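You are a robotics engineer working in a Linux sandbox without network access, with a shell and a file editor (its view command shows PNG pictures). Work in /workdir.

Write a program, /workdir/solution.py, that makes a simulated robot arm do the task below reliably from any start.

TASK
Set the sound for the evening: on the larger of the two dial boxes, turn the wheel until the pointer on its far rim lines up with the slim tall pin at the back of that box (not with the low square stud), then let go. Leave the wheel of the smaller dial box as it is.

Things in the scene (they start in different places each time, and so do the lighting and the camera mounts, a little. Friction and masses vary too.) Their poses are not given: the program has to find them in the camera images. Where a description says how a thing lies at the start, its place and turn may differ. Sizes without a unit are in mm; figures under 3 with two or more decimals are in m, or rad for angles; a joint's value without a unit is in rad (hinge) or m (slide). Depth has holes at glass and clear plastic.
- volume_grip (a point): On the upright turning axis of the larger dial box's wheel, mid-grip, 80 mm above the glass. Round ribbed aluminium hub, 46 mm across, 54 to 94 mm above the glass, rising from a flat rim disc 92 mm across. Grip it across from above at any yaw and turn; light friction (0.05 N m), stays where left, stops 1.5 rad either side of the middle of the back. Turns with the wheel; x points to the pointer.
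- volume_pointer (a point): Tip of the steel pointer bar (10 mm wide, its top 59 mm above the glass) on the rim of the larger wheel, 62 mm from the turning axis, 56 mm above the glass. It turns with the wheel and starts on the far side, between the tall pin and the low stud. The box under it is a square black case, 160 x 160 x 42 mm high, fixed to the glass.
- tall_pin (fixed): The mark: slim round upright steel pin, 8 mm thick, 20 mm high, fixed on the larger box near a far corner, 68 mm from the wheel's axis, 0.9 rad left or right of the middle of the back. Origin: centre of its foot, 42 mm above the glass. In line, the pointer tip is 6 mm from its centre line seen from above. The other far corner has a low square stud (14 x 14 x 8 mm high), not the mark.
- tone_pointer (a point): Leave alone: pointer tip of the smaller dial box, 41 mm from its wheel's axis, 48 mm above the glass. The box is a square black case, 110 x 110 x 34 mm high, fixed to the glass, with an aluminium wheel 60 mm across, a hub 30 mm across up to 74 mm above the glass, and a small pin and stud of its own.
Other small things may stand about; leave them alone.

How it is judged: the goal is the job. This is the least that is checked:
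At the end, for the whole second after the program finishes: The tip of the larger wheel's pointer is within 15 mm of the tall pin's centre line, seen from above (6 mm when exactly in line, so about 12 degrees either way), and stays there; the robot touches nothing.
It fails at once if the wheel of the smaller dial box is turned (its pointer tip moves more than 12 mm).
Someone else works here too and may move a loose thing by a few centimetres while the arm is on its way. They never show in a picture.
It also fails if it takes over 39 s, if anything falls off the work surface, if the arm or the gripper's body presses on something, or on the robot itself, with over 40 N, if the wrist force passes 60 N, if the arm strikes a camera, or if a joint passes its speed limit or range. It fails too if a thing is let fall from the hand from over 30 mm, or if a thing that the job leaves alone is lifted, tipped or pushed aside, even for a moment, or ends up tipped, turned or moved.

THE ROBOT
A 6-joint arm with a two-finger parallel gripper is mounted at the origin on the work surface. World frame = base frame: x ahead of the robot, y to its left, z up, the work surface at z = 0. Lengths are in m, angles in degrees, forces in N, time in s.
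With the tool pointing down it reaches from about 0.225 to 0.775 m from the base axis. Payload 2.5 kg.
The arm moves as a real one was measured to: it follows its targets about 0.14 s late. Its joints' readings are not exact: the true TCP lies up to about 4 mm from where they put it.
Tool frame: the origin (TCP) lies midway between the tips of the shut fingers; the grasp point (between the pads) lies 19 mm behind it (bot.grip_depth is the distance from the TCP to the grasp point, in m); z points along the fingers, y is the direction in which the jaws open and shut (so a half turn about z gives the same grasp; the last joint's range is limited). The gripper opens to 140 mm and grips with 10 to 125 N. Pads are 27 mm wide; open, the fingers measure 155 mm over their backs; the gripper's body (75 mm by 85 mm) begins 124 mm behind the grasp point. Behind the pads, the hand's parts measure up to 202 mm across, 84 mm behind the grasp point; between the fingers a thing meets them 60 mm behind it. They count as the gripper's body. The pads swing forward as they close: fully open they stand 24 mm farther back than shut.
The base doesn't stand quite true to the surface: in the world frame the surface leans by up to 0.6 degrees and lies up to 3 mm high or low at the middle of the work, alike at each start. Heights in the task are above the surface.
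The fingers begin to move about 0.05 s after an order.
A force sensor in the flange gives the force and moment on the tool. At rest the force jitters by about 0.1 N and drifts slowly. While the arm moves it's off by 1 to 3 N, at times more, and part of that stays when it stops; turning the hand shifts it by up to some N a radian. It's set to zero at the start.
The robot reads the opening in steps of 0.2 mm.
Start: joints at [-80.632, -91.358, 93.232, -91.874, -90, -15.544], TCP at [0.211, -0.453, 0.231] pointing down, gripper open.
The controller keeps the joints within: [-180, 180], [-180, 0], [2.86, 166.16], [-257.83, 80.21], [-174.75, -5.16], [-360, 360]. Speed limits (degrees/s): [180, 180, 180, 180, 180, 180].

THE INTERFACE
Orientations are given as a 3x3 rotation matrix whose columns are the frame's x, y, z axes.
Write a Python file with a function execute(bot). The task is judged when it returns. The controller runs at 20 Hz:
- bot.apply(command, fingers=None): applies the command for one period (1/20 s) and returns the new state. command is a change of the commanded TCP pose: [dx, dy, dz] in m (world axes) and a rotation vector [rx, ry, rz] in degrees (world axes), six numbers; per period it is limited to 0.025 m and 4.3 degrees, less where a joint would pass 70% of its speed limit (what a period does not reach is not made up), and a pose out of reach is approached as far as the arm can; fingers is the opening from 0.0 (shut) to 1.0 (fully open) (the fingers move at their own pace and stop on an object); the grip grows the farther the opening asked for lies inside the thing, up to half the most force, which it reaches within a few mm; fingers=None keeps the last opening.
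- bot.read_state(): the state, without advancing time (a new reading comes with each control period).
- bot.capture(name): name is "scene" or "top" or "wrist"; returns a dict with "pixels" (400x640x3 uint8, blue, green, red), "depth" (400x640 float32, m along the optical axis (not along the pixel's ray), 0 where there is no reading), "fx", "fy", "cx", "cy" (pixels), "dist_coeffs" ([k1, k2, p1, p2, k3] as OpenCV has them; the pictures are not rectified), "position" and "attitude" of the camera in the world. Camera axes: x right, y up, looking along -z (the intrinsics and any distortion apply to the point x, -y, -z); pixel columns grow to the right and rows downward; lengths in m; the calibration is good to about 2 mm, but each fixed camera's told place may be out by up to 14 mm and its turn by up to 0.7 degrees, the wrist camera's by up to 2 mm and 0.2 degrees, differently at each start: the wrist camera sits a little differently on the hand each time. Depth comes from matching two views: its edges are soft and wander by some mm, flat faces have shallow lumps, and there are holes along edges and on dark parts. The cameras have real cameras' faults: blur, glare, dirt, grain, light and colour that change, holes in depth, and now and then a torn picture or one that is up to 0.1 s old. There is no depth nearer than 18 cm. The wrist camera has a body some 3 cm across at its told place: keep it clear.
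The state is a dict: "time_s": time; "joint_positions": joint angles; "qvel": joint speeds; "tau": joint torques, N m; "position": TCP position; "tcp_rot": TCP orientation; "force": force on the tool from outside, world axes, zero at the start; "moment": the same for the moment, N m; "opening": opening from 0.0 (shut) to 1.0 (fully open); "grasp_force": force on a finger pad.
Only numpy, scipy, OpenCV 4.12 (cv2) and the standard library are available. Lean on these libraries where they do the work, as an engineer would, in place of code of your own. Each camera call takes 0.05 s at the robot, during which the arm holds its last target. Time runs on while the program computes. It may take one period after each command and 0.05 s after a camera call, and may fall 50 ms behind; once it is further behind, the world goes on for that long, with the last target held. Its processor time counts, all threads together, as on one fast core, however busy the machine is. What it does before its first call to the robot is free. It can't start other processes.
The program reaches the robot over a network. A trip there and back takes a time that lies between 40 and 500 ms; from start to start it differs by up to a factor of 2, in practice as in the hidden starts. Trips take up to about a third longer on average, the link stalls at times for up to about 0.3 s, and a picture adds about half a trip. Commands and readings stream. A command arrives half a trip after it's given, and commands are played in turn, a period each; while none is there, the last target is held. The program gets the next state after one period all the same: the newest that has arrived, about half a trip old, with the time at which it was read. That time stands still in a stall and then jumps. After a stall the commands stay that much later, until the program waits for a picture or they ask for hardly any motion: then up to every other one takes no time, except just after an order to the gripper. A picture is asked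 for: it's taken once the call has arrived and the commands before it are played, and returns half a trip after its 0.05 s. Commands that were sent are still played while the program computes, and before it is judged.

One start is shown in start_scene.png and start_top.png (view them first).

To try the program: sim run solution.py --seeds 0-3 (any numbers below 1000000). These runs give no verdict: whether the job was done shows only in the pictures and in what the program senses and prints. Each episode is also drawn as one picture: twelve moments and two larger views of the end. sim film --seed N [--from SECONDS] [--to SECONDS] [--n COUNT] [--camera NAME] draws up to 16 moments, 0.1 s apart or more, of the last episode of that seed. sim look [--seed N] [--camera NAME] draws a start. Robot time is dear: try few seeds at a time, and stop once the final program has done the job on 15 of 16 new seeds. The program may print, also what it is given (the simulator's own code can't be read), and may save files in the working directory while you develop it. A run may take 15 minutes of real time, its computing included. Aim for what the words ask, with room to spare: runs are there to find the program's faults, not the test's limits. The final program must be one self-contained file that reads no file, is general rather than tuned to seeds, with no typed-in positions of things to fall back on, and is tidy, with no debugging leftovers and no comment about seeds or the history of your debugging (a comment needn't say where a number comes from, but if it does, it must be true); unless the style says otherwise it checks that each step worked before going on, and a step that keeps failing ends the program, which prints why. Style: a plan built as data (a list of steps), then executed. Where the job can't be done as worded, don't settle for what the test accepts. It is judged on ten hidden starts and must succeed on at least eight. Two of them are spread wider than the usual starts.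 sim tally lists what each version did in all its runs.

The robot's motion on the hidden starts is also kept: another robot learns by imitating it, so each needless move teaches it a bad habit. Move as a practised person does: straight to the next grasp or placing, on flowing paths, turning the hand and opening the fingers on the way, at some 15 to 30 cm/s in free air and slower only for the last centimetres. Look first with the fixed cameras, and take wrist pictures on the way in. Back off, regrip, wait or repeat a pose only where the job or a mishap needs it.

View /workdir/start_scene.png

View /workdir/start_top.png

```bash
cd /workdir; ls -la; sim --help; sim run --help; sim look --help; sim film --help; nproc; python3 -c "import cv2,scipy;print(cv2.__version__,scipy.__version__)"
```

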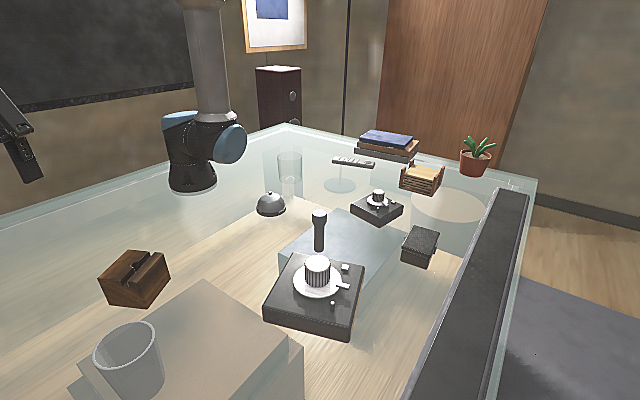

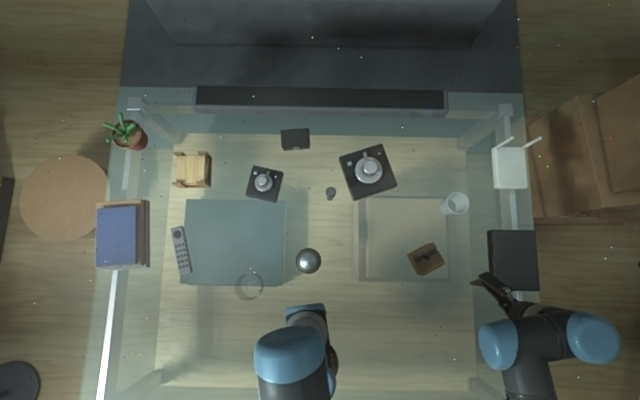

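```text
total 656
drwxr-xr-x  3 agent agent   4096 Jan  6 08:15 .
drwxr-xr-x 23 root  root    4096 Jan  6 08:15 ..
drwxr-xr-x  2 agent agent   4096 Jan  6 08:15 pics
-rw-r--r--  1 agent agent 398406 Jan  1  1970 start_scene.png
-rw-r--r--  1 agent agent 255283 Jan  1  1970 start_top.png
usage: sim [-h] {run,look,film,tally} ...

positional arguments:
  {run,look,film,tally}

options:
  -h, --help            show this help message and exit
usage: sim run [-h] [--seeds SEEDS] [--film] program

positional arguments:
  program

options:
  -h, --help     show this help message and exit
  --seeds SEEDS
  --film
usage: sim look [-h] [--seed SEED] [--camera CAMERA]

options:
  -h, --help       show this help message and exit
  --seed SEED
  --camera CAMERA
usage: sim film [-h] [--seed SEED] [--from START] [--to STOP] [--n N]
                [--camera CAMERA]

options:
  -h, --help       show this help message and exit
  --seed SEED
  --from START
  --to STOP
  --n N
  --camera CAMERA
4
4.12.0 1.16.1
```

```bash
cd /workdir; mkdir -p data; cat > probe.py <<'E'
import pickle, os, numpy as np
def execute(bot):
    d={'s0':bot.read_state(),'gd':bot.grip_depth}
    for n in ['top','scene','wrist']:
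        d[n]=bot.capture(n); print(n,bot.read_state()['time_s'],{k:v for k,v in d[n].items() if k not in('pixels','depth')})
    print(d['s0'])
    i=0
    while os.path.exists(f'/workdir/data/p{i}.pkl'): i+=1
    pickle.dump(d,open(f'/workdir/data/p{i}.pkl','wb'))
E
sim run probe.py --seeds 0-5; ls data pics
```

```text
seed 0: ran (1.78 s)
  peaks (forces smoothed over 0.04 s; joint_speed as a share of its limit): {'wrist_N': 0.02, 'joint_speed': 0.0}
  printed:
    top 0.1167 {'fx': 355.35555555555555, 'fy': 355.35555555555555, 'cx': 319.5, 'cy': 199.5, 'dist_coeffs': array([-0.05,  0.06,  0.  ,  0.  ,  0.  ]), 'position': array([ 0.30773936, -0.03012126,  1.21827891]), 'attitude': array([[-3.16862633e-02,  9.77882831e-01, -2.06739328e-01],
           [-9.99481488e-01, -3.21845515e-02,  9.53438354e-04],
           [-5.72146157e-03,  2.06662342e-01,  9.78395595e-01]])}
    scene 0.2667 {'fx': 306.4, 'fy': 306.4, 'cx': 319.5, 'cy': 199.5, 'dist_coeffs': array([0., 0., 0., 0., 0.]), 'position': array([ 0.87327622, -0.53572257,  0.49343827]), 'attitude': array([[ 0.82870466, -0.30530086,  0.46908418],
           [ 0.55962612,  0.43972305, -0.70246868],
           [ 0.00819717,  0.84465083,  0.53525488]])}
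    wrist 0.45 {'fx': 363.6333333333334, 'fy': 363.1333333333333, 'cx': 322.5833333333333, 'cy': 201.20833333333334, 'dist_coeffs': array([-0.05506,  0.06144, -0.00035,  0.00123, -0.02112]), 'position': array([ 0.23879551, -0.53224678,  0.45566238]), 'attitude': array([[-0.90687679,  0.40817644,  0.10472097],
           [-0.42139348, -0.87758503, -0.2286308 ],
           [-0.00142015, -0.2514687 ,  0.96786439]])}
    {'time_s': 0.0, 'joint_positions': array([-80.63235051, -91.35812043,  93.23169242, -91.87378245,
           -90.00021046, -15.54480335]), 'qvel': array([ 0.02830639, -0.00929284, -0.08720989, -0.02402426, -0.0662861 ,
           -0.00539644]), 'tau': array([-1.67219775e-01, -2.25377188e+01, -2.36977149e+01, -2.65167027e+00,
           -1.60814776e-02,  7.81182358e-03]), 'position': array([ 0.21062056, -0.45348366,  0.23119886]), 'tcp_rot': array([[ 4.21232943e-01, -9.06952484e-01, -3.02633652e-06],
           [-9.06952484e-01, -4.21232943e-01, -4.22210359e-06],
           [ 2.55445470e-06,  4.52323254e-06, -1.00000000e+00]]), 'force': array([0., 0., 0.]), 'moment': array([-4.12336059e-05, -5.80170008e-04,  3.50950871e-04]), 'grasp_force': 0.0, 'opening': 1.0004499999999998}
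seed 1: ran (1.85 s)
  peaks (forces smoothed over 0.04 s; joint_speed as a share of its limit): {'wrist_N': 0.02, 'joint_speed': 0.0}
  printed:
    top 0.1333 {'fx': 355.35555555555555, 'fy': 355.35555555555555, 'cx': 319.5, 'cy': 199.5, 'dist_coeffs': array([-0.05,  0.06,  0.  ,  0.  ,  0.  ]), 'position': array([ 0.28024326, -0.01656851,  1.23284334]), 'attitude': array([[-0.04023069,  0.97571327, -0.21532559],
           [-0.99903436, -0.0430879 , -0.00858972],
           [-0.01765903,  0.21477209,  0.97650454]])}
    scene 0.325 {'fx': 306.4, 'fy': 306.4, 'cx': 319.5, 'cy': 199.5, 'dist_coeffs': array([0., 0., 0., 0., 0.]), 'position': array([ 0.87983216, -0.55467476,  0.44739243]), 'attitude': array([[ 0.83610216, -0.28066255,  0.47134034],
           [ 0.54828269,  0.39955518, -0.73467118],
           [ 0.01786822,  0.87268791,  0.48795137]])}
    wrist 0.5 {'fx': 363.6333333333334, 'fy': 363.1333333333333, 'cx': 322.5833333333333, 'cy': 201.20833333333334, 'dist_coeffs': array([-0.05506,  0.06144, -0.00035,  0.00123, -0.02112]), 'position': array([ 0.23879436, -0.53224719,  0.45566189]), 'attitude': array([[-0.90687683,  0.40817635,  0.104721  ],
           [-0.42139341, -0.87758507, -0.22863079],
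           [-0.0014201 , -0.2514687 ,  0.96786439]])}
    {'time_s': 0.0, 'joint_positions': array([-80.63235051, -91.35812043,  93.23169242, -91.87378245,
           -90.00021046, -15.5441158 ]), 'qvel': array([-0.02130382,  0.0256789 , -0.07662889,  0.0028477 ,  0.07176362,
            0.05720025]), 'tau': array([-1.62966067e-01, -2.25634409e+01, -2.36880064e+01, -2.64875720e+00,
            5.59447253e-03,  1.82322452e-02]), 'position': array([ 0.21062056, -0.45348366,  0.23119886]), 'tcp_rot': array([[ 4.21222060e-01, -9.06957538e-01, -3.02633652e-06],
           [-9.06957538e-01, -4.21222060e-01, -4.22210359e-06],
           [ 2.55450898e-06,  4.52320189e-06, -1.00000000e+00]]), 'force': array([0., 0., 0.]), 'moment': array([0.0067245 , 0.00448274, 0.00253387]), 'grasp_force': 0.0, 'opening': 1.0004499999999998}
seed 2: ran (1.72 s)
  peaks (forces smoothed over 0.04 s; joint_speed as a share of its limit): {'wrist_N': 0.02, 'joint_speed': 0.0}
  printed:
    top 0.1083 {'fx': 355.35555555555555, 'fy': 355.35555555555555, 'cx': 319.5, 'cy': 199.5, 'dist_coeffs': array([-0.05,  0.06,  0.  ,  0.  ,  0.  ]), 'position': array([ 0.29859195, -0.00347788,  1.24724678]), 'attitude': array([[-0.1090248 ,  0.97072474, -0.21402588],
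           [-0.99403333, -0.10719608,  0.02016766],
           [-0.00336549,  0.21494763,  0.97661978]])}
    scene 0.25 {'fx': 306.4, 'fy': 306.4, 'cx': 319.5, 'cy': 199.5, 'dist_coeffs': array([0., 0., 0., 0., 0.]), 'position': array([ 0.89016567, -0.52305994,  0.47142018]), 'attitude': array([[ 0.81935766, -0.29838647,  0.48950846],
           [ 0.57317641,  0.44282605, -0.68947364],
           [-0.01103749,  0.84550021,  0.533861  ]])}
    wrist 0.3917 {'fx': 363.6333333333334, 'fy': 363.1333333333333, 'cx': 322.5833333333333, 'cy': 201.20833333333334, 'dist_coeffs': array([-0.05506,  0.06144, -0.00035,  0.00123, -0.02112]), 'position': array([ 0.23879112, -0.53224972,  0.45566254]), 'attitude': array([[-0.90687678,  0.40817645,  0.10472105],
           [-0.42139352, -0.87758506, -0.22863065],
           [-0.00142002, -0.25146859,  0.96786442]])}
    {'time_s': 0.0, 'joint_positions': array([-80.63235051, -91.35812043,  93.23169242, -91.87378245,
           -90.00021046, -15.5441158 ]), 'qvel': array([-0.0302501 , -0.01911222,  0.03025371,  0.03171758,  0.03700208,
           -0.05814755]), 'tau': array([-1.67149308e-01, -2.25807316e+01, -2.36984814e+01, -2.65206131e+00,
           -1.43015913e-02, -1.41641830e-02]), 'position': array([ 0.21062056, -0.45348366,  0.23119886]), 'tcp_rot': array([[ 4.21222060e-01, -9.06957538e-01, -3.02633652e-06],
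           [-9.06957538e-01, -4.21222060e-01, -4.22210359e-06],
           [ 2.55450898e-06,  4.52320189e-06, -1.00000000e+00]]), 'force': array([0., 0., 0.]), 'moment': array([-0.00010323,  0.00097692,  0.00073669]), 'grasp_force': 0.0, 'opening': 1.0004499999999998}
seed 3: ran (1.83 s)
  peaks (forces smoothed over 0.04 s; joint_speed as a share of its limit): {'wrist_N': 0.02, 'joint_speed': 0.0}
  printed:
    top 0.1333 {'fx': 355.35555555555555, 'fy': 355.35555555555555, 'cx': 319.5, 'cy': 199.5, 'dist_coeffs': array([-0.05,  0.06,  0.  ,  0.  ,  0.  ]), 'position': array([ 0.31069577, -0.01977604,  1.24650453]), 'attitude': array([[ 0.02339646,  0.98323893, -0.18081433],
           [-0.99971693,  0.02222888, -0.00848127],
           [-0.00431982,  0.18096158,  0.98348068]])}
    scene 0.3167 {'fx': 306.4, 'fy': 306.4, 'cx': 319.5, 'cy': 199.5, 'dist_coeffs': array([0., 0., 0., 0., 0.]), 'position': array([ 0.89198051, -0.53669892,  0.47324916]), 'attitude': array([[ 0.82023273, -0.30841615,  0.48176523],
           [ 0.57202585,  0.43904455, -0.69283931],
           [ 0.00216643,  0.84387165,  0.53654072]])}
    wrist 0.4917 {'fx': 363.6333333333334, 'fy': 363.1333333333333, 'cx': 322.5833333333333, 'cy': 201.20833333333334, 'dist_coeffs': array([-0.05506,  0.06144, -0.00035,  0.00123, -0.02112]), 'position': array([ 0.23879398, -0.53224746,  0.45566187]), 'attitude': array([[-0.90687678,  0.40817645,  0.10472103],
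           [-0.42139351, -0.87758502, -0.22863079],
           [-0.00142009, -0.25146872,  0.96786438]])}
    {'time_s': 0.0, 'joint_positions': array([-80.63235051, -91.35812043,  93.23169242, -91.87378245,
           -89.99952291, -15.5441158 ]), 'qvel': array([-0.04206466,  0.04887694, -0.00751607,  0.04599826, -0.02063998,
           -0.04130037]), 'tau': array([-1.83566891e-01, -2.26097818e+01, -2.37029006e+01, -2.63005456e+00,
           -5.04521216e-03, -2.84740586e-03]), 'position': array([ 0.21062463, -0.45348299,  0.23119886]), 'tcp_rot': array([[ 4.21222060e-01, -9.06957538e-01,  8.81363414e-06],
           [-9.06957538e-01, -4.21222060e-01, -2.26887685e-06],
           [ 5.77027209e-06, -7.03789095e-06, -1.00000000e+00]]), 'force': array([0., 0., 0.]), 'moment': array([-0.00529383,  0.00082916,  0.00403562]), 'grasp_force': 0.0, 'opening': 1.0004499999999998}
seed 4: ran (1.73 s)
  peaks (forces smoothed over 0.04 s; joint_speed as a share of its limit): {'wrist_N': 0.02, 'joint_speed': 0.0}
  printed:
    top 0.1083 {'fx': 355.35555555555555, 'fy': 355.35555555555555, 'cx': 319.5, 'cy': 199.5, 'dist_coeffs': array([-0.05,  0.06,  0.  ,  0.  ,  0.  ]), 'position': array([ 0.28294067, -0.03083259,  1.23271469]), 'attitude': array([[ 8.39149382e-02,  9.72848029e-01, -2.15696534e-01],
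           [-9.96472914e-01,  8.19514942e-02, -1.80467130e-02],
           [ 1.19944053e-04,  2.16450142e-01,  9.76293666e-01]])}
    scene 0.2583 {'fx': 306.4, 'fy': 306.4, 'cx': 319.5, 'cy': 199.5, 'dist_coeffs': array([0., 0., 0., 0., 0.]), 'position': array([ 0.88865437, -0.51405851,  0.47977808]), 'attitude': array([[ 0.8094252 , -0.29278966,  0.50902364],
           [ 0.58717947,  0.41410319, -0.69551335],
           [-0.0071492 ,  0.86185426,  0.50710563]])}
    wrist 0.4 {'fx': 363.6333333333334, 'fy': 363.1333333333333, 'cx': 322.5833333333333, 'cy': 201.20833333333334, 'dist_coeffs': array([-0.05506,  0.06144, -0.00035,  0.00123, -0.02112]), 'position': array([ 0.2387951 , -0.53224661,  0.45566176]), 'attitude': array([[-0.90687681,  0.40817641,  0.1047209 ],
           [-0.42139344, -0.87758507, -0.22863072],
           [-0.00142017, -0.2514686 ,  0.96786442]])}
    {'time_s': 0.0, 'joint_positions': array([-80.63235051, -91.35812043,  93.23169242, -91.87378245,
           -90.00021046, -15.5441158 ]), 'qvel': array([-0.01540874,  0.03002058, -0.03577274, -0.02618919, -0.0395794 ,
            0.01166864]), 'tau': array([-1.70570193e-01, -2.25959512e+01, -2.37029884e+01, -2.64428252e+00,
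           -3.18440454e-02, -1.07685031e-02]), 'position': array([ 0.21062056, -0.45348366,  0.23119886]), 'tcp_rot': array([[ 4.21222060e-01, -9.06957538e-01, -3.02633652e-06],
           [-9.06957538e-01, -4.21222060e-01, -4.22210359e-06],
           [ 2.55450898e-06,  4.52320189e-06, -1.00000000e+00]]), 'force': array([0., 0., 0.]), 'moment': array([ 0.00093908, -0.0017564 ,  0.00821908]), 'grasp_force': 0.0, 'opening': 1.0004499999999998}
seed 5: ran (1.8 s)
  peaks (forces smoothed over 0.04 s; joint_speed as a share of its limit): {'wrist_N': 0.02, 'joint_speed': 0.0}
  printed:
    top 0.1333 {'fx': 355.35555555555555, 'fy': 355.35555555555555, 'cx': 319.5, 'cy': 199.5, 'dist_coeffs': array([-0.05,  0.06,  0.  ,  0.  ,  0.  ]), 'position': array([ 0.2944161 , -0.00730922,  1.22287675]), 'attitude': array([[-0.11531712,  0.97203572, -0.20456913],
           [-0.99330915, -0.11413592,  0.01760461],
           [-0.00623638,  0.2052305 ,  0.9786938 ]])}
    scene 0.3 {'fx': 306.4, 'fy': 306.4, 'cx': 319.5, 'cy': 199.5, 'dist_coeffs': array([0., 0., 0., 0., 0.]), 'position': array([ 0.88353964, -0.54282312,  0.47603119]), 'attitude': array([[ 0.83287693, -0.30032455,  0.46488836],
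           [ 0.55307784,  0.42049833, -0.71922602],
           [ 0.02051645,  0.8561462 ,  0.51632621]])}
    wrist 0.4583 {'fx': 363.6333333333334, 'fy': 363.1333333333333, 'cx': 322.5833333333333, 'cy': 201.20833333333334, 'dist_coeffs': array([-0.05506,  0.06144, -0.00035,  0.00123, -0.02112]), 'position': array([ 0.23879174, -0.53224949,  0.45566278]), 'attitude': array([[-0.90687678,  0.40817646,  0.10472095],
           [-0.4213935 , -0.87758504, -0.22863074],
           [-0.00142015, -0.25146863,  0.96786441]])}
    {'time_s': 0.0, 'joint_positions': array([-80.63235051, -91.35812043,  93.23169242, -91.87378245,
           -90.00021046, -15.54480335]), 'qvel': array([ 0.01192597,  0.08874573, -0.05034256, -0.05819735,  0.01564279,
           -0.00652441]), 'tau': array([-1.68629930e-01, -2.26319025e+01, -2.37226357e+01, -2.63524153e+00,
           -3.71087648e-02,  9.09785266e-03]), 'position': array([ 0.21062056, -0.45348366,  0.23119886]), 'tcp_rot': array([[ 4.21232943e-01, -9.06952484e-01, -3.02633652e-06],
           [-9.06952484e-01, -4.21232943e-01, -4.22210359e-06],
           [ 2.55445470e-06,  4.52323254e-06, -1.00000000e+00]]), 'force': array([0., 0., 0.]), 'moment': array([-0.00790997, -0.00278202, -0.00067483]), 'grasp_force': 0.0, 'opening': 1.0004499999999998}
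6 run
data:
p0.pkl
p1.pkl
p2.pkl
p3.pkl
p4.pkl
p5.pkl

pics:
```

```bash
cd /workdir; cat > v.py <<'E'
import pickle,cv2,numpy as np
def cloud(c):
    h,w=c['depth'].shape
    uv=np.stack(np.meshgrid(np.arange(w),np.arange(h)),-1).reshape(-1,1,2).astype(np.float32)
    K=np.array([[c['fx'],0,c['cx']],[0,c['fy'],c['cy']],[0,0,1]])
    n=cv2.undistortPoints(uv,K,c['dist_coeffs']).reshape(h,w,2)
    d=c['depth']
    P=np.dstack([n[...,0]*d,-n[...,1]*d,-d])@c['attitude'].T+c['position']
    return P,d>0
def hm(c,lo=-.02,hi=.12):
    P,ok=cloud(c)
    im=cv2.applyColorMap(np.clip((P[...,2]-lo)/(hi-lo)*255,0,255).astype(np.uint8),cv2.COLORMAP_TURBO); im[~ok]=0
    return im
if __name__=='__main__':
  for cam in['top','scene']:
    rows=[]
    for i in range(6):
        c=pickle.load(open(f'data/p{i}.pkl','rb'))[cam]
        a,b=c['pixels'],hm(c)
        if cam=='top': a,b=[cv2.resize(x[100:300,160:480],None,fx=2,fy=2,interpolation=cv2.INTER_CUBIC) for x in(a,b)]
        rows.append(np.hstack([a,b]))
    cv2.imwrite(f'{cam}A.png',np.vstack(rows[:3]));cv2.imwrite(f'{cam}B.png',np.vstack(rows[3:]))
  c=pickle.load(open(f'data/p0.pkl','rb'))['wrist'];cv2.imwrite('w.png',np.hstack([c['pixels'],hm(c,0,.4)]))
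E
python3 v.py
```

View /workdir/topA.png

View /workdir/topB.png

View /workdir/sceneA.png

View /workdir/w.png

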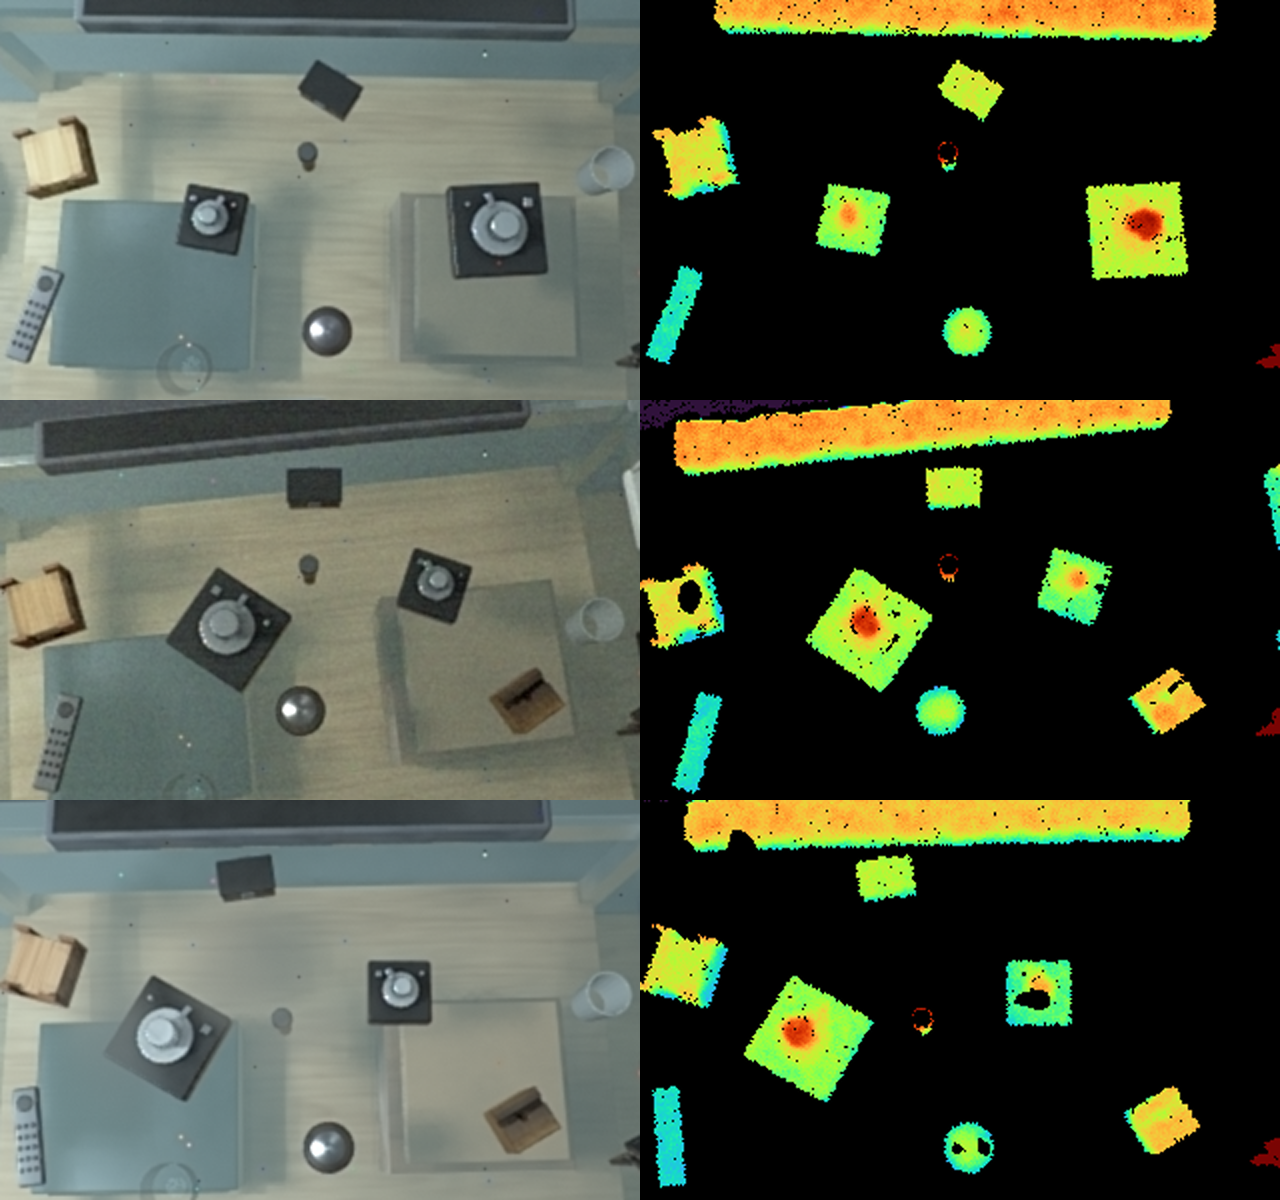

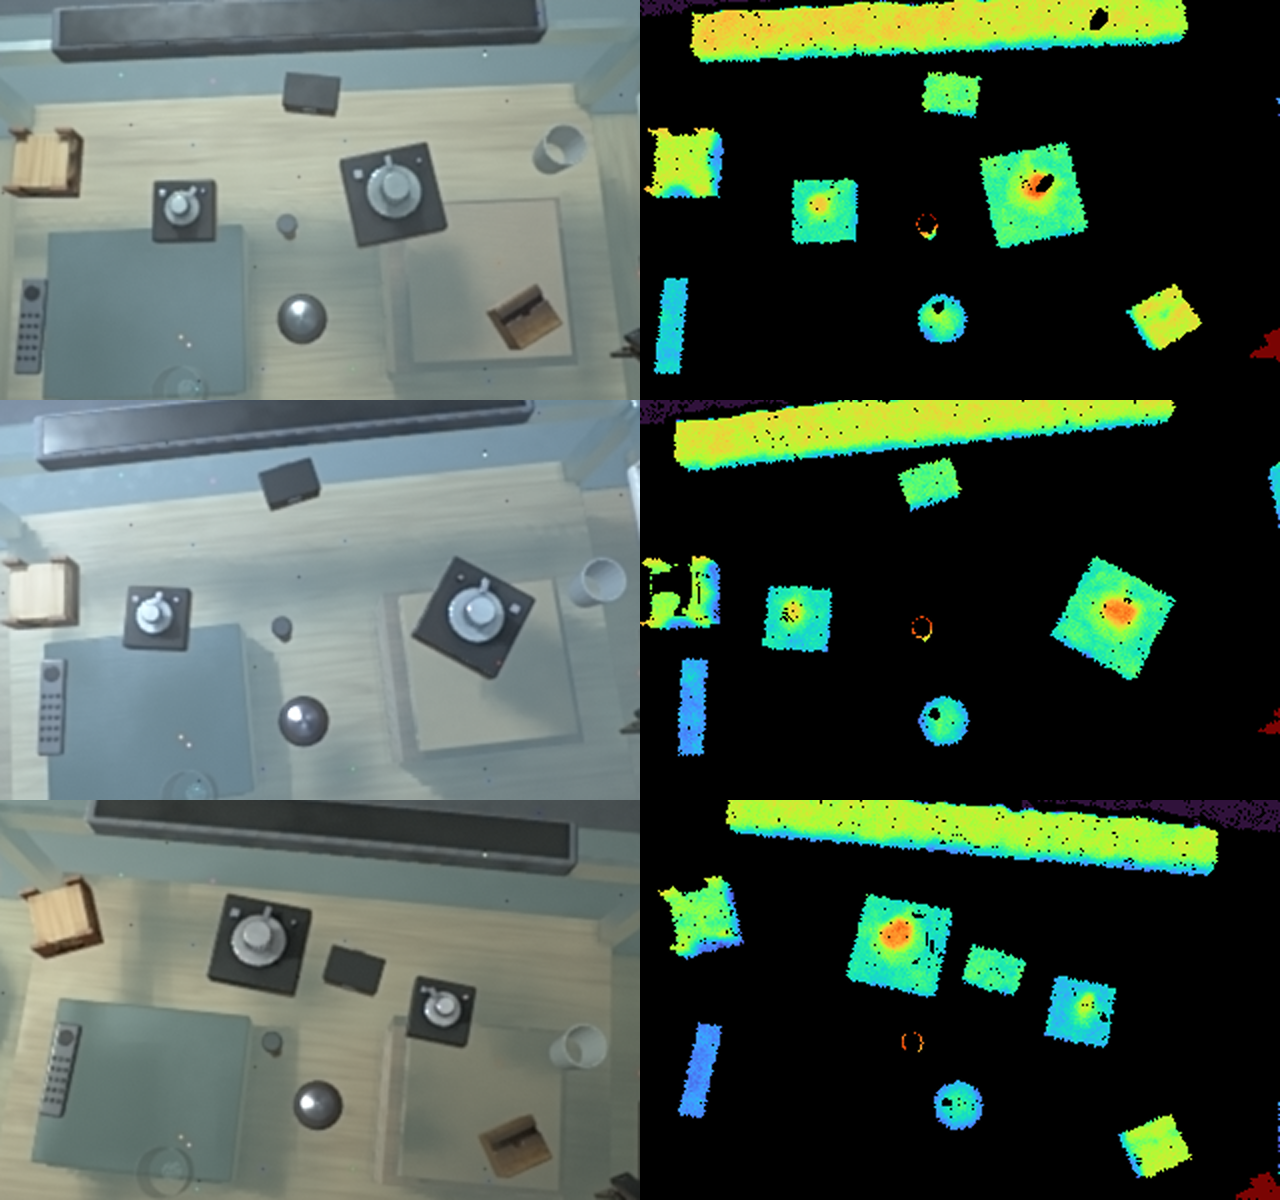

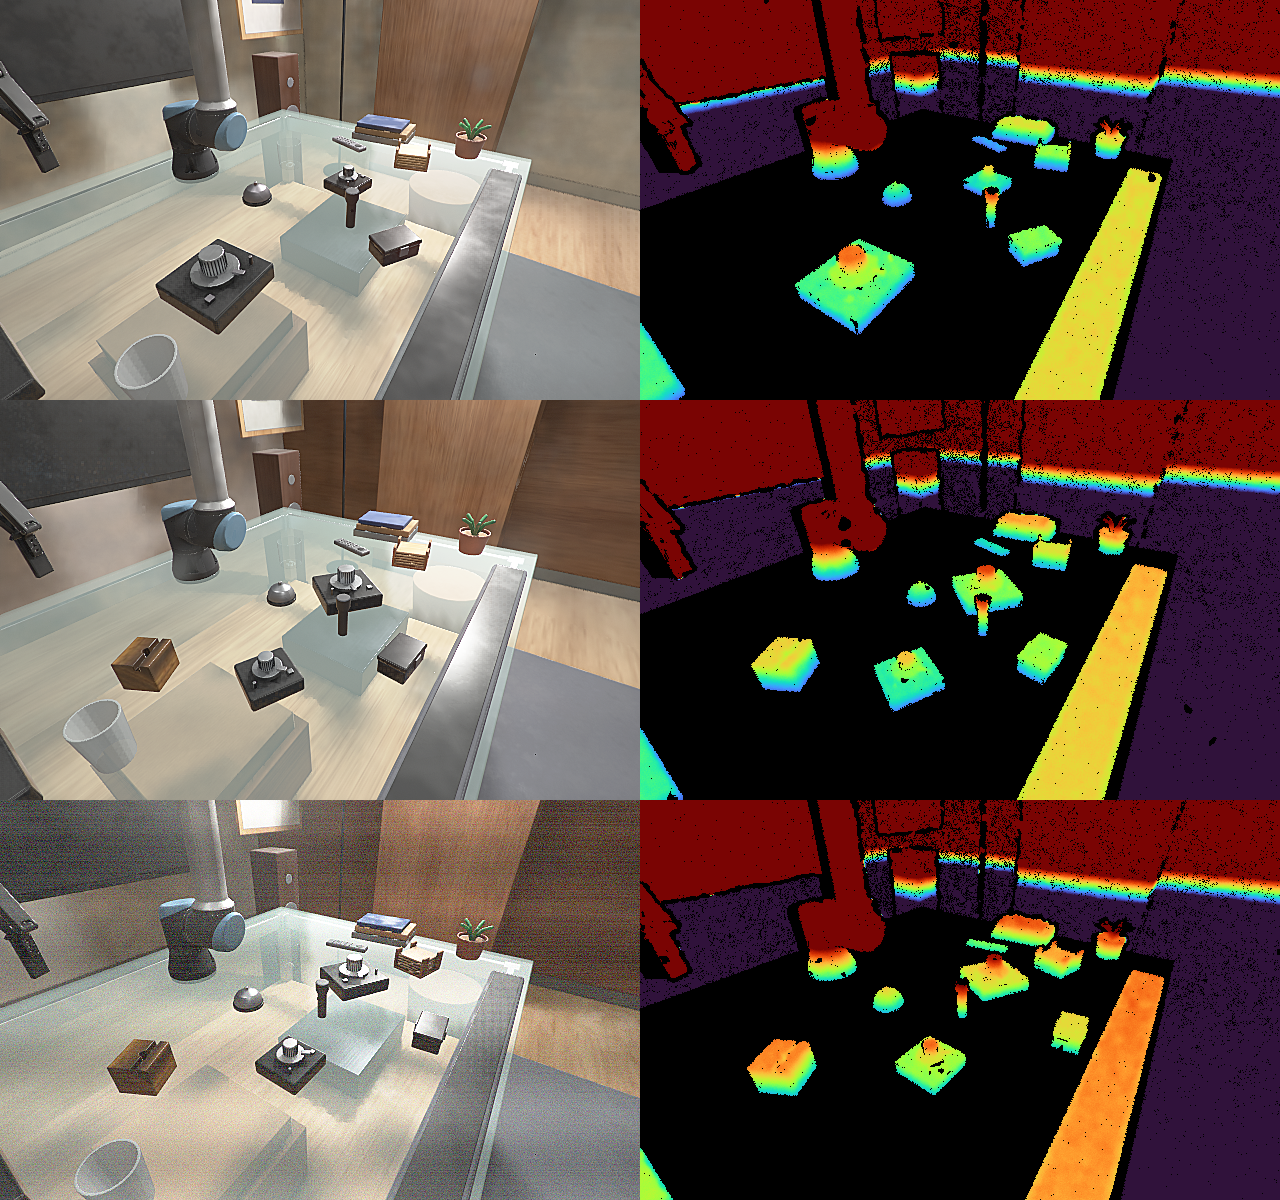

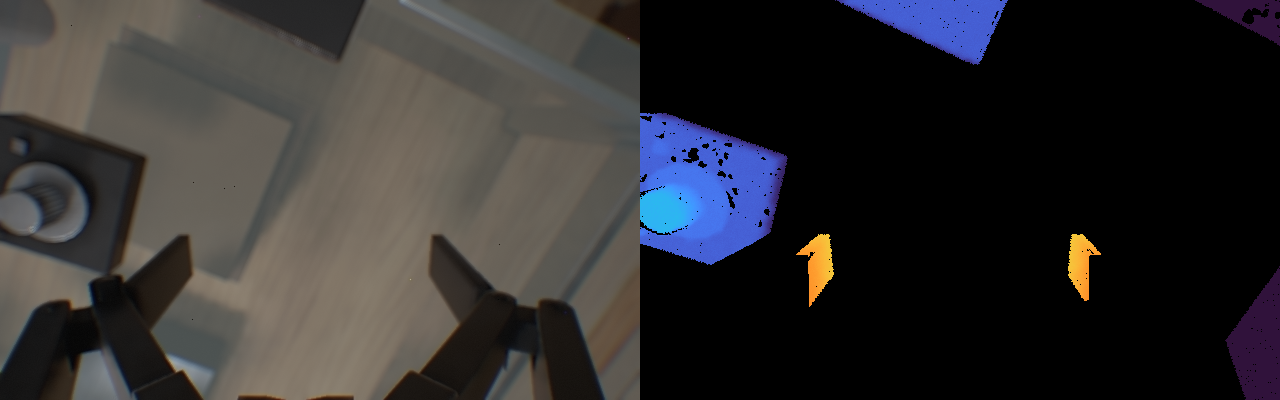

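```bash
cd /workdir; cat > coarse.py <<'E'
import cv2, numpy as np
BOX_SIDE=.160; BOX_TOP=.042; HUB_TOP=.094
def intrinsics(shot):
    return np.array([[shot["fx"], 0, shot["cx"]], [0, shot["fy"], shot["cy"]], [0, 0, 1.0]])

def point_cloud(shot, stride=1):
    depth = shot["depth"][::stride, ::stride]
    rows, cols = np.nonzero(depth > 0)
    pixels = np.stack([cols, rows], -1).astype(np.float32)[:, None] * stride
    rays = cv2.undistortPoints(pixels, intrinsics(shot), np.asarray(shot["dist_coeffs"]))[:, 0]
    local = np.column_stack([rays[:, 0], -rays[:, 1], -np.ones(len(rays))]) * depth[rows, cols, None]
    return local @ np.asarray(shot["attitude"]).T + shot["position"]

CELL=.005
def square(half, yaw, n=26):
    x,y=np.mgrid[-n:n+1,-n:n+1]*CELL
    c,s=np.cos(yaw),np.sin(yaw)
    return np.maximum(abs(c*x+s*y),abs(c*y-s*x))<=half
def find_box(shot):
    P=point_cloud(shot)
    lo=np.array([.1,-.65]); shape=(160,260)
    ij=np.floor((P[:,:2]-lo)/CELL).astype(int)
    k=(P[:,2]>0.01)&(P[:,2]<.13)&(ij>=0).all(1)&(ij<shape).all(1)
    P=P[k];ij=ij[k]
    occ=np.zeros(shape,np.float32);occ[ij[:,0],ij[:,1]]=1
    occ=cv2.morphologyEx(occ,cv2.MORPH_CLOSE,np.ones((3,3)))
    yaws=np.radians(np.arange(-45,45,6))
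    sc=[]
    for a in yaws:
        i=square(.078,a);o=square(.10,a)&~square(.085,a)
        sc.append(cv2.filter2D(occ,-1,(i/i.sum()-.7*o/o.sum()).astype(np.float32),borderType=cv2.BORDER_CONSTANT))
    sc=np.array(sc);best=sc.max(0);out=[]
    for _ in range(5):
        i,j=np.unravel_index(best.argmax(),shape)
        c=lo+(np.array([i,j])+.5)*CELL
        r=np.linalg.norm(P[:,:2]-c,axis=1)
        hub=P[r<.025,2];deck=P[(r>.055)&(r<.075),2]
        if len(hub)>5 and len(deck)>20:
            out.append((best[i,j],*c,np.degrees(yaws[sc[:,i,j].argmax()]),np.percentile(hub,75)-np.median(deck),np.median(deck),np.subtract(*np.percentile(deck,[85,15]))))
        cv2.circle(best,(int(j),int(i)),16,-1,-1)
    return np.array(out)
if __name__=='__main__':
    import pickle,time
    np.set_printoptions(precision=3,suppress=True)
    for i in range(6):
        d=pickle.load(open(f'data/p{i}.pkl','rb'))
        for cam in('top','scene'):
            t=time.process_time();o=find_box(d[cam]);print(i,cam,time.process_time()-t);print(o[:4])
        P=point_cloud(d['scene']);k=(P[:,0]>.25)&(P[:,0]<.8)&(abs(P[:,1])<.3)&(P[:,2]<.3);print('tallest',np.sort(P[k,2])[-10])
E
python3 coarse.py
```

```text
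0 top 0.321976633
[[  1.      0.488  -0.312   3.      0.053   0.056   0.007]
 [  0.552   0.373   0.608 -27.      0.013   0.069   0.043]
 [  0.514   0.483   0.167 -27.      0.029   0.045   0.009]
 [  0.508   0.583   0.457  27.      0.008   0.059   0.037]]
0 scene 0.3653144799999999
[[  0.908   0.493  -0.307   3.      0.05    0.038   0.005]
 [  0.494   0.392   0.608 -27.      0.02    0.043   0.041]
 [  0.438   0.578   0.463  27.      0.012   0.038   0.034]
 [  0.413   0.868  -0.233  33.      0.001   0.065   0.003]]
tallest 0.09621882071605198
1 top 0.3612239979999998
[[  0.998   0.527   0.132 -39.      0.051   0.051   0.009]
 [  0.545   0.363  -0.623 -33.      0.002   0.045   0.013]
 [  0.512   0.542  -0.242 -27.      0.008   0.044   0.011]
 [  0.488   0.818  -0.017  -3.     -0.006   0.064   0.025]]
1 scene 0.31762734300000006
[[  0.786   0.517   0.127 -39.      0.051   0.044   0.016]
 [  0.515   0.573   0.457  27.      0.021   0.042   0.046]
 [  0.488   0.392   0.608 -27.      0.024   0.052   0.049]
 [  0.462   0.527  -0.237 -27.      0.014   0.032   0.01 ]]
tallest 0.10220221137161645
2 top 0.32029647400000005
[[  0.99    0.498   0.223 -33.      0.052   0.047   0.007]
 [  0.564   0.353  -0.618 -39.      0.002   0.042   0.011]
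 [  0.558   0.823   0.068   3.     -0.006   0.059   0.028]
 [  0.495   0.612   0.438 -27.      0.002   0.059   0.037]]
2 scene 0.3513464369999997
[[  0.811   0.498   0.208 -33.      0.049   0.06    0.028]
 [  0.54    0.823   0.057   3.     -0.019   0.083   0.023]
 [  0.528   0.407   0.602 -27.      0.023   0.072   0.048]
 [  0.487   0.552  -0.177 -27.      0.04    0.044   0.021]]
tallest 0.11932403769916189
3 top 0.352898406
[[  0.987   0.547  -0.133   9.      0.05    0.035   0.008]
 [  0.619   0.338  -0.608 -27.     -0.001   0.03    0.009]
 [  0.53    0.532   0.228 -27.      0.031   0.03    0.01 ]
 [  0.492   0.627   0.477 -27.      0.006   0.053   0.036]]
3 scene 0.349799532
[[  0.864   0.573  -0.158   9.      0.051   0.039   0.005]
 [  0.497   0.417   0.612 -39.      0.026   0.047   0.048]
 [  0.448   0.642   0.447 -27.      0.019   0.04    0.047]
 [  0.393   0.547   0.203 -27.      0.044   0.023   0.019]]
tallest 0.10025846569314051
4 top 0.2996092360000002
[[  0.993   0.483  -0.288 -39.      0.05    0.033   0.008]
 [  0.526   0.348  -0.623 -33.      0.003   0.031   0.01 ]
 [  0.518   0.537   0.252 -27.      0.027   0.025   0.009]
 [  0.492   0.378   0.608  39.      0.01    0.054   0.041]]
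4 scene 0.3170376809999995
[[  0.883   0.493  -0.293 -33.      0.052   0.043   0.003]
 [  0.522   0.402   0.612 -39.      0.022   0.046   0.046]
 [  0.468   0.593   0.432  -3.      0.013   0.041   0.04 ]
 [  0.458   0.818   0.017  -3.     -0.003   0.06    0.029]]
tallest 0.10244696767527822
5 top 0.3181136630000001
[[  0.99    0.642   0.108  -9.      0.054   0.029   0.009]
 [  0.53    0.333  -0.613 -33.      0.003   0.025   0.009]
 [  0.525   0.537  -0.228 -27.      0.027   0.018   0.008]
 [  0.478   0.642   0.467  27.      0.005   0.039   0.025]]
5 scene 0.3188058629999997
[[  0.799   0.647   0.093  -3.      0.052   0.051   0.021]
 [  0.504   0.407   0.612  39.      0.021   0.061   0.051]
 [  0.474   0.547  -0.228 -27.      0.041   0.039   0.021]
 [  0.472   0.637   0.467  27.      0.024   0.045   0.043]]
tallest 0.11403035971040121
```

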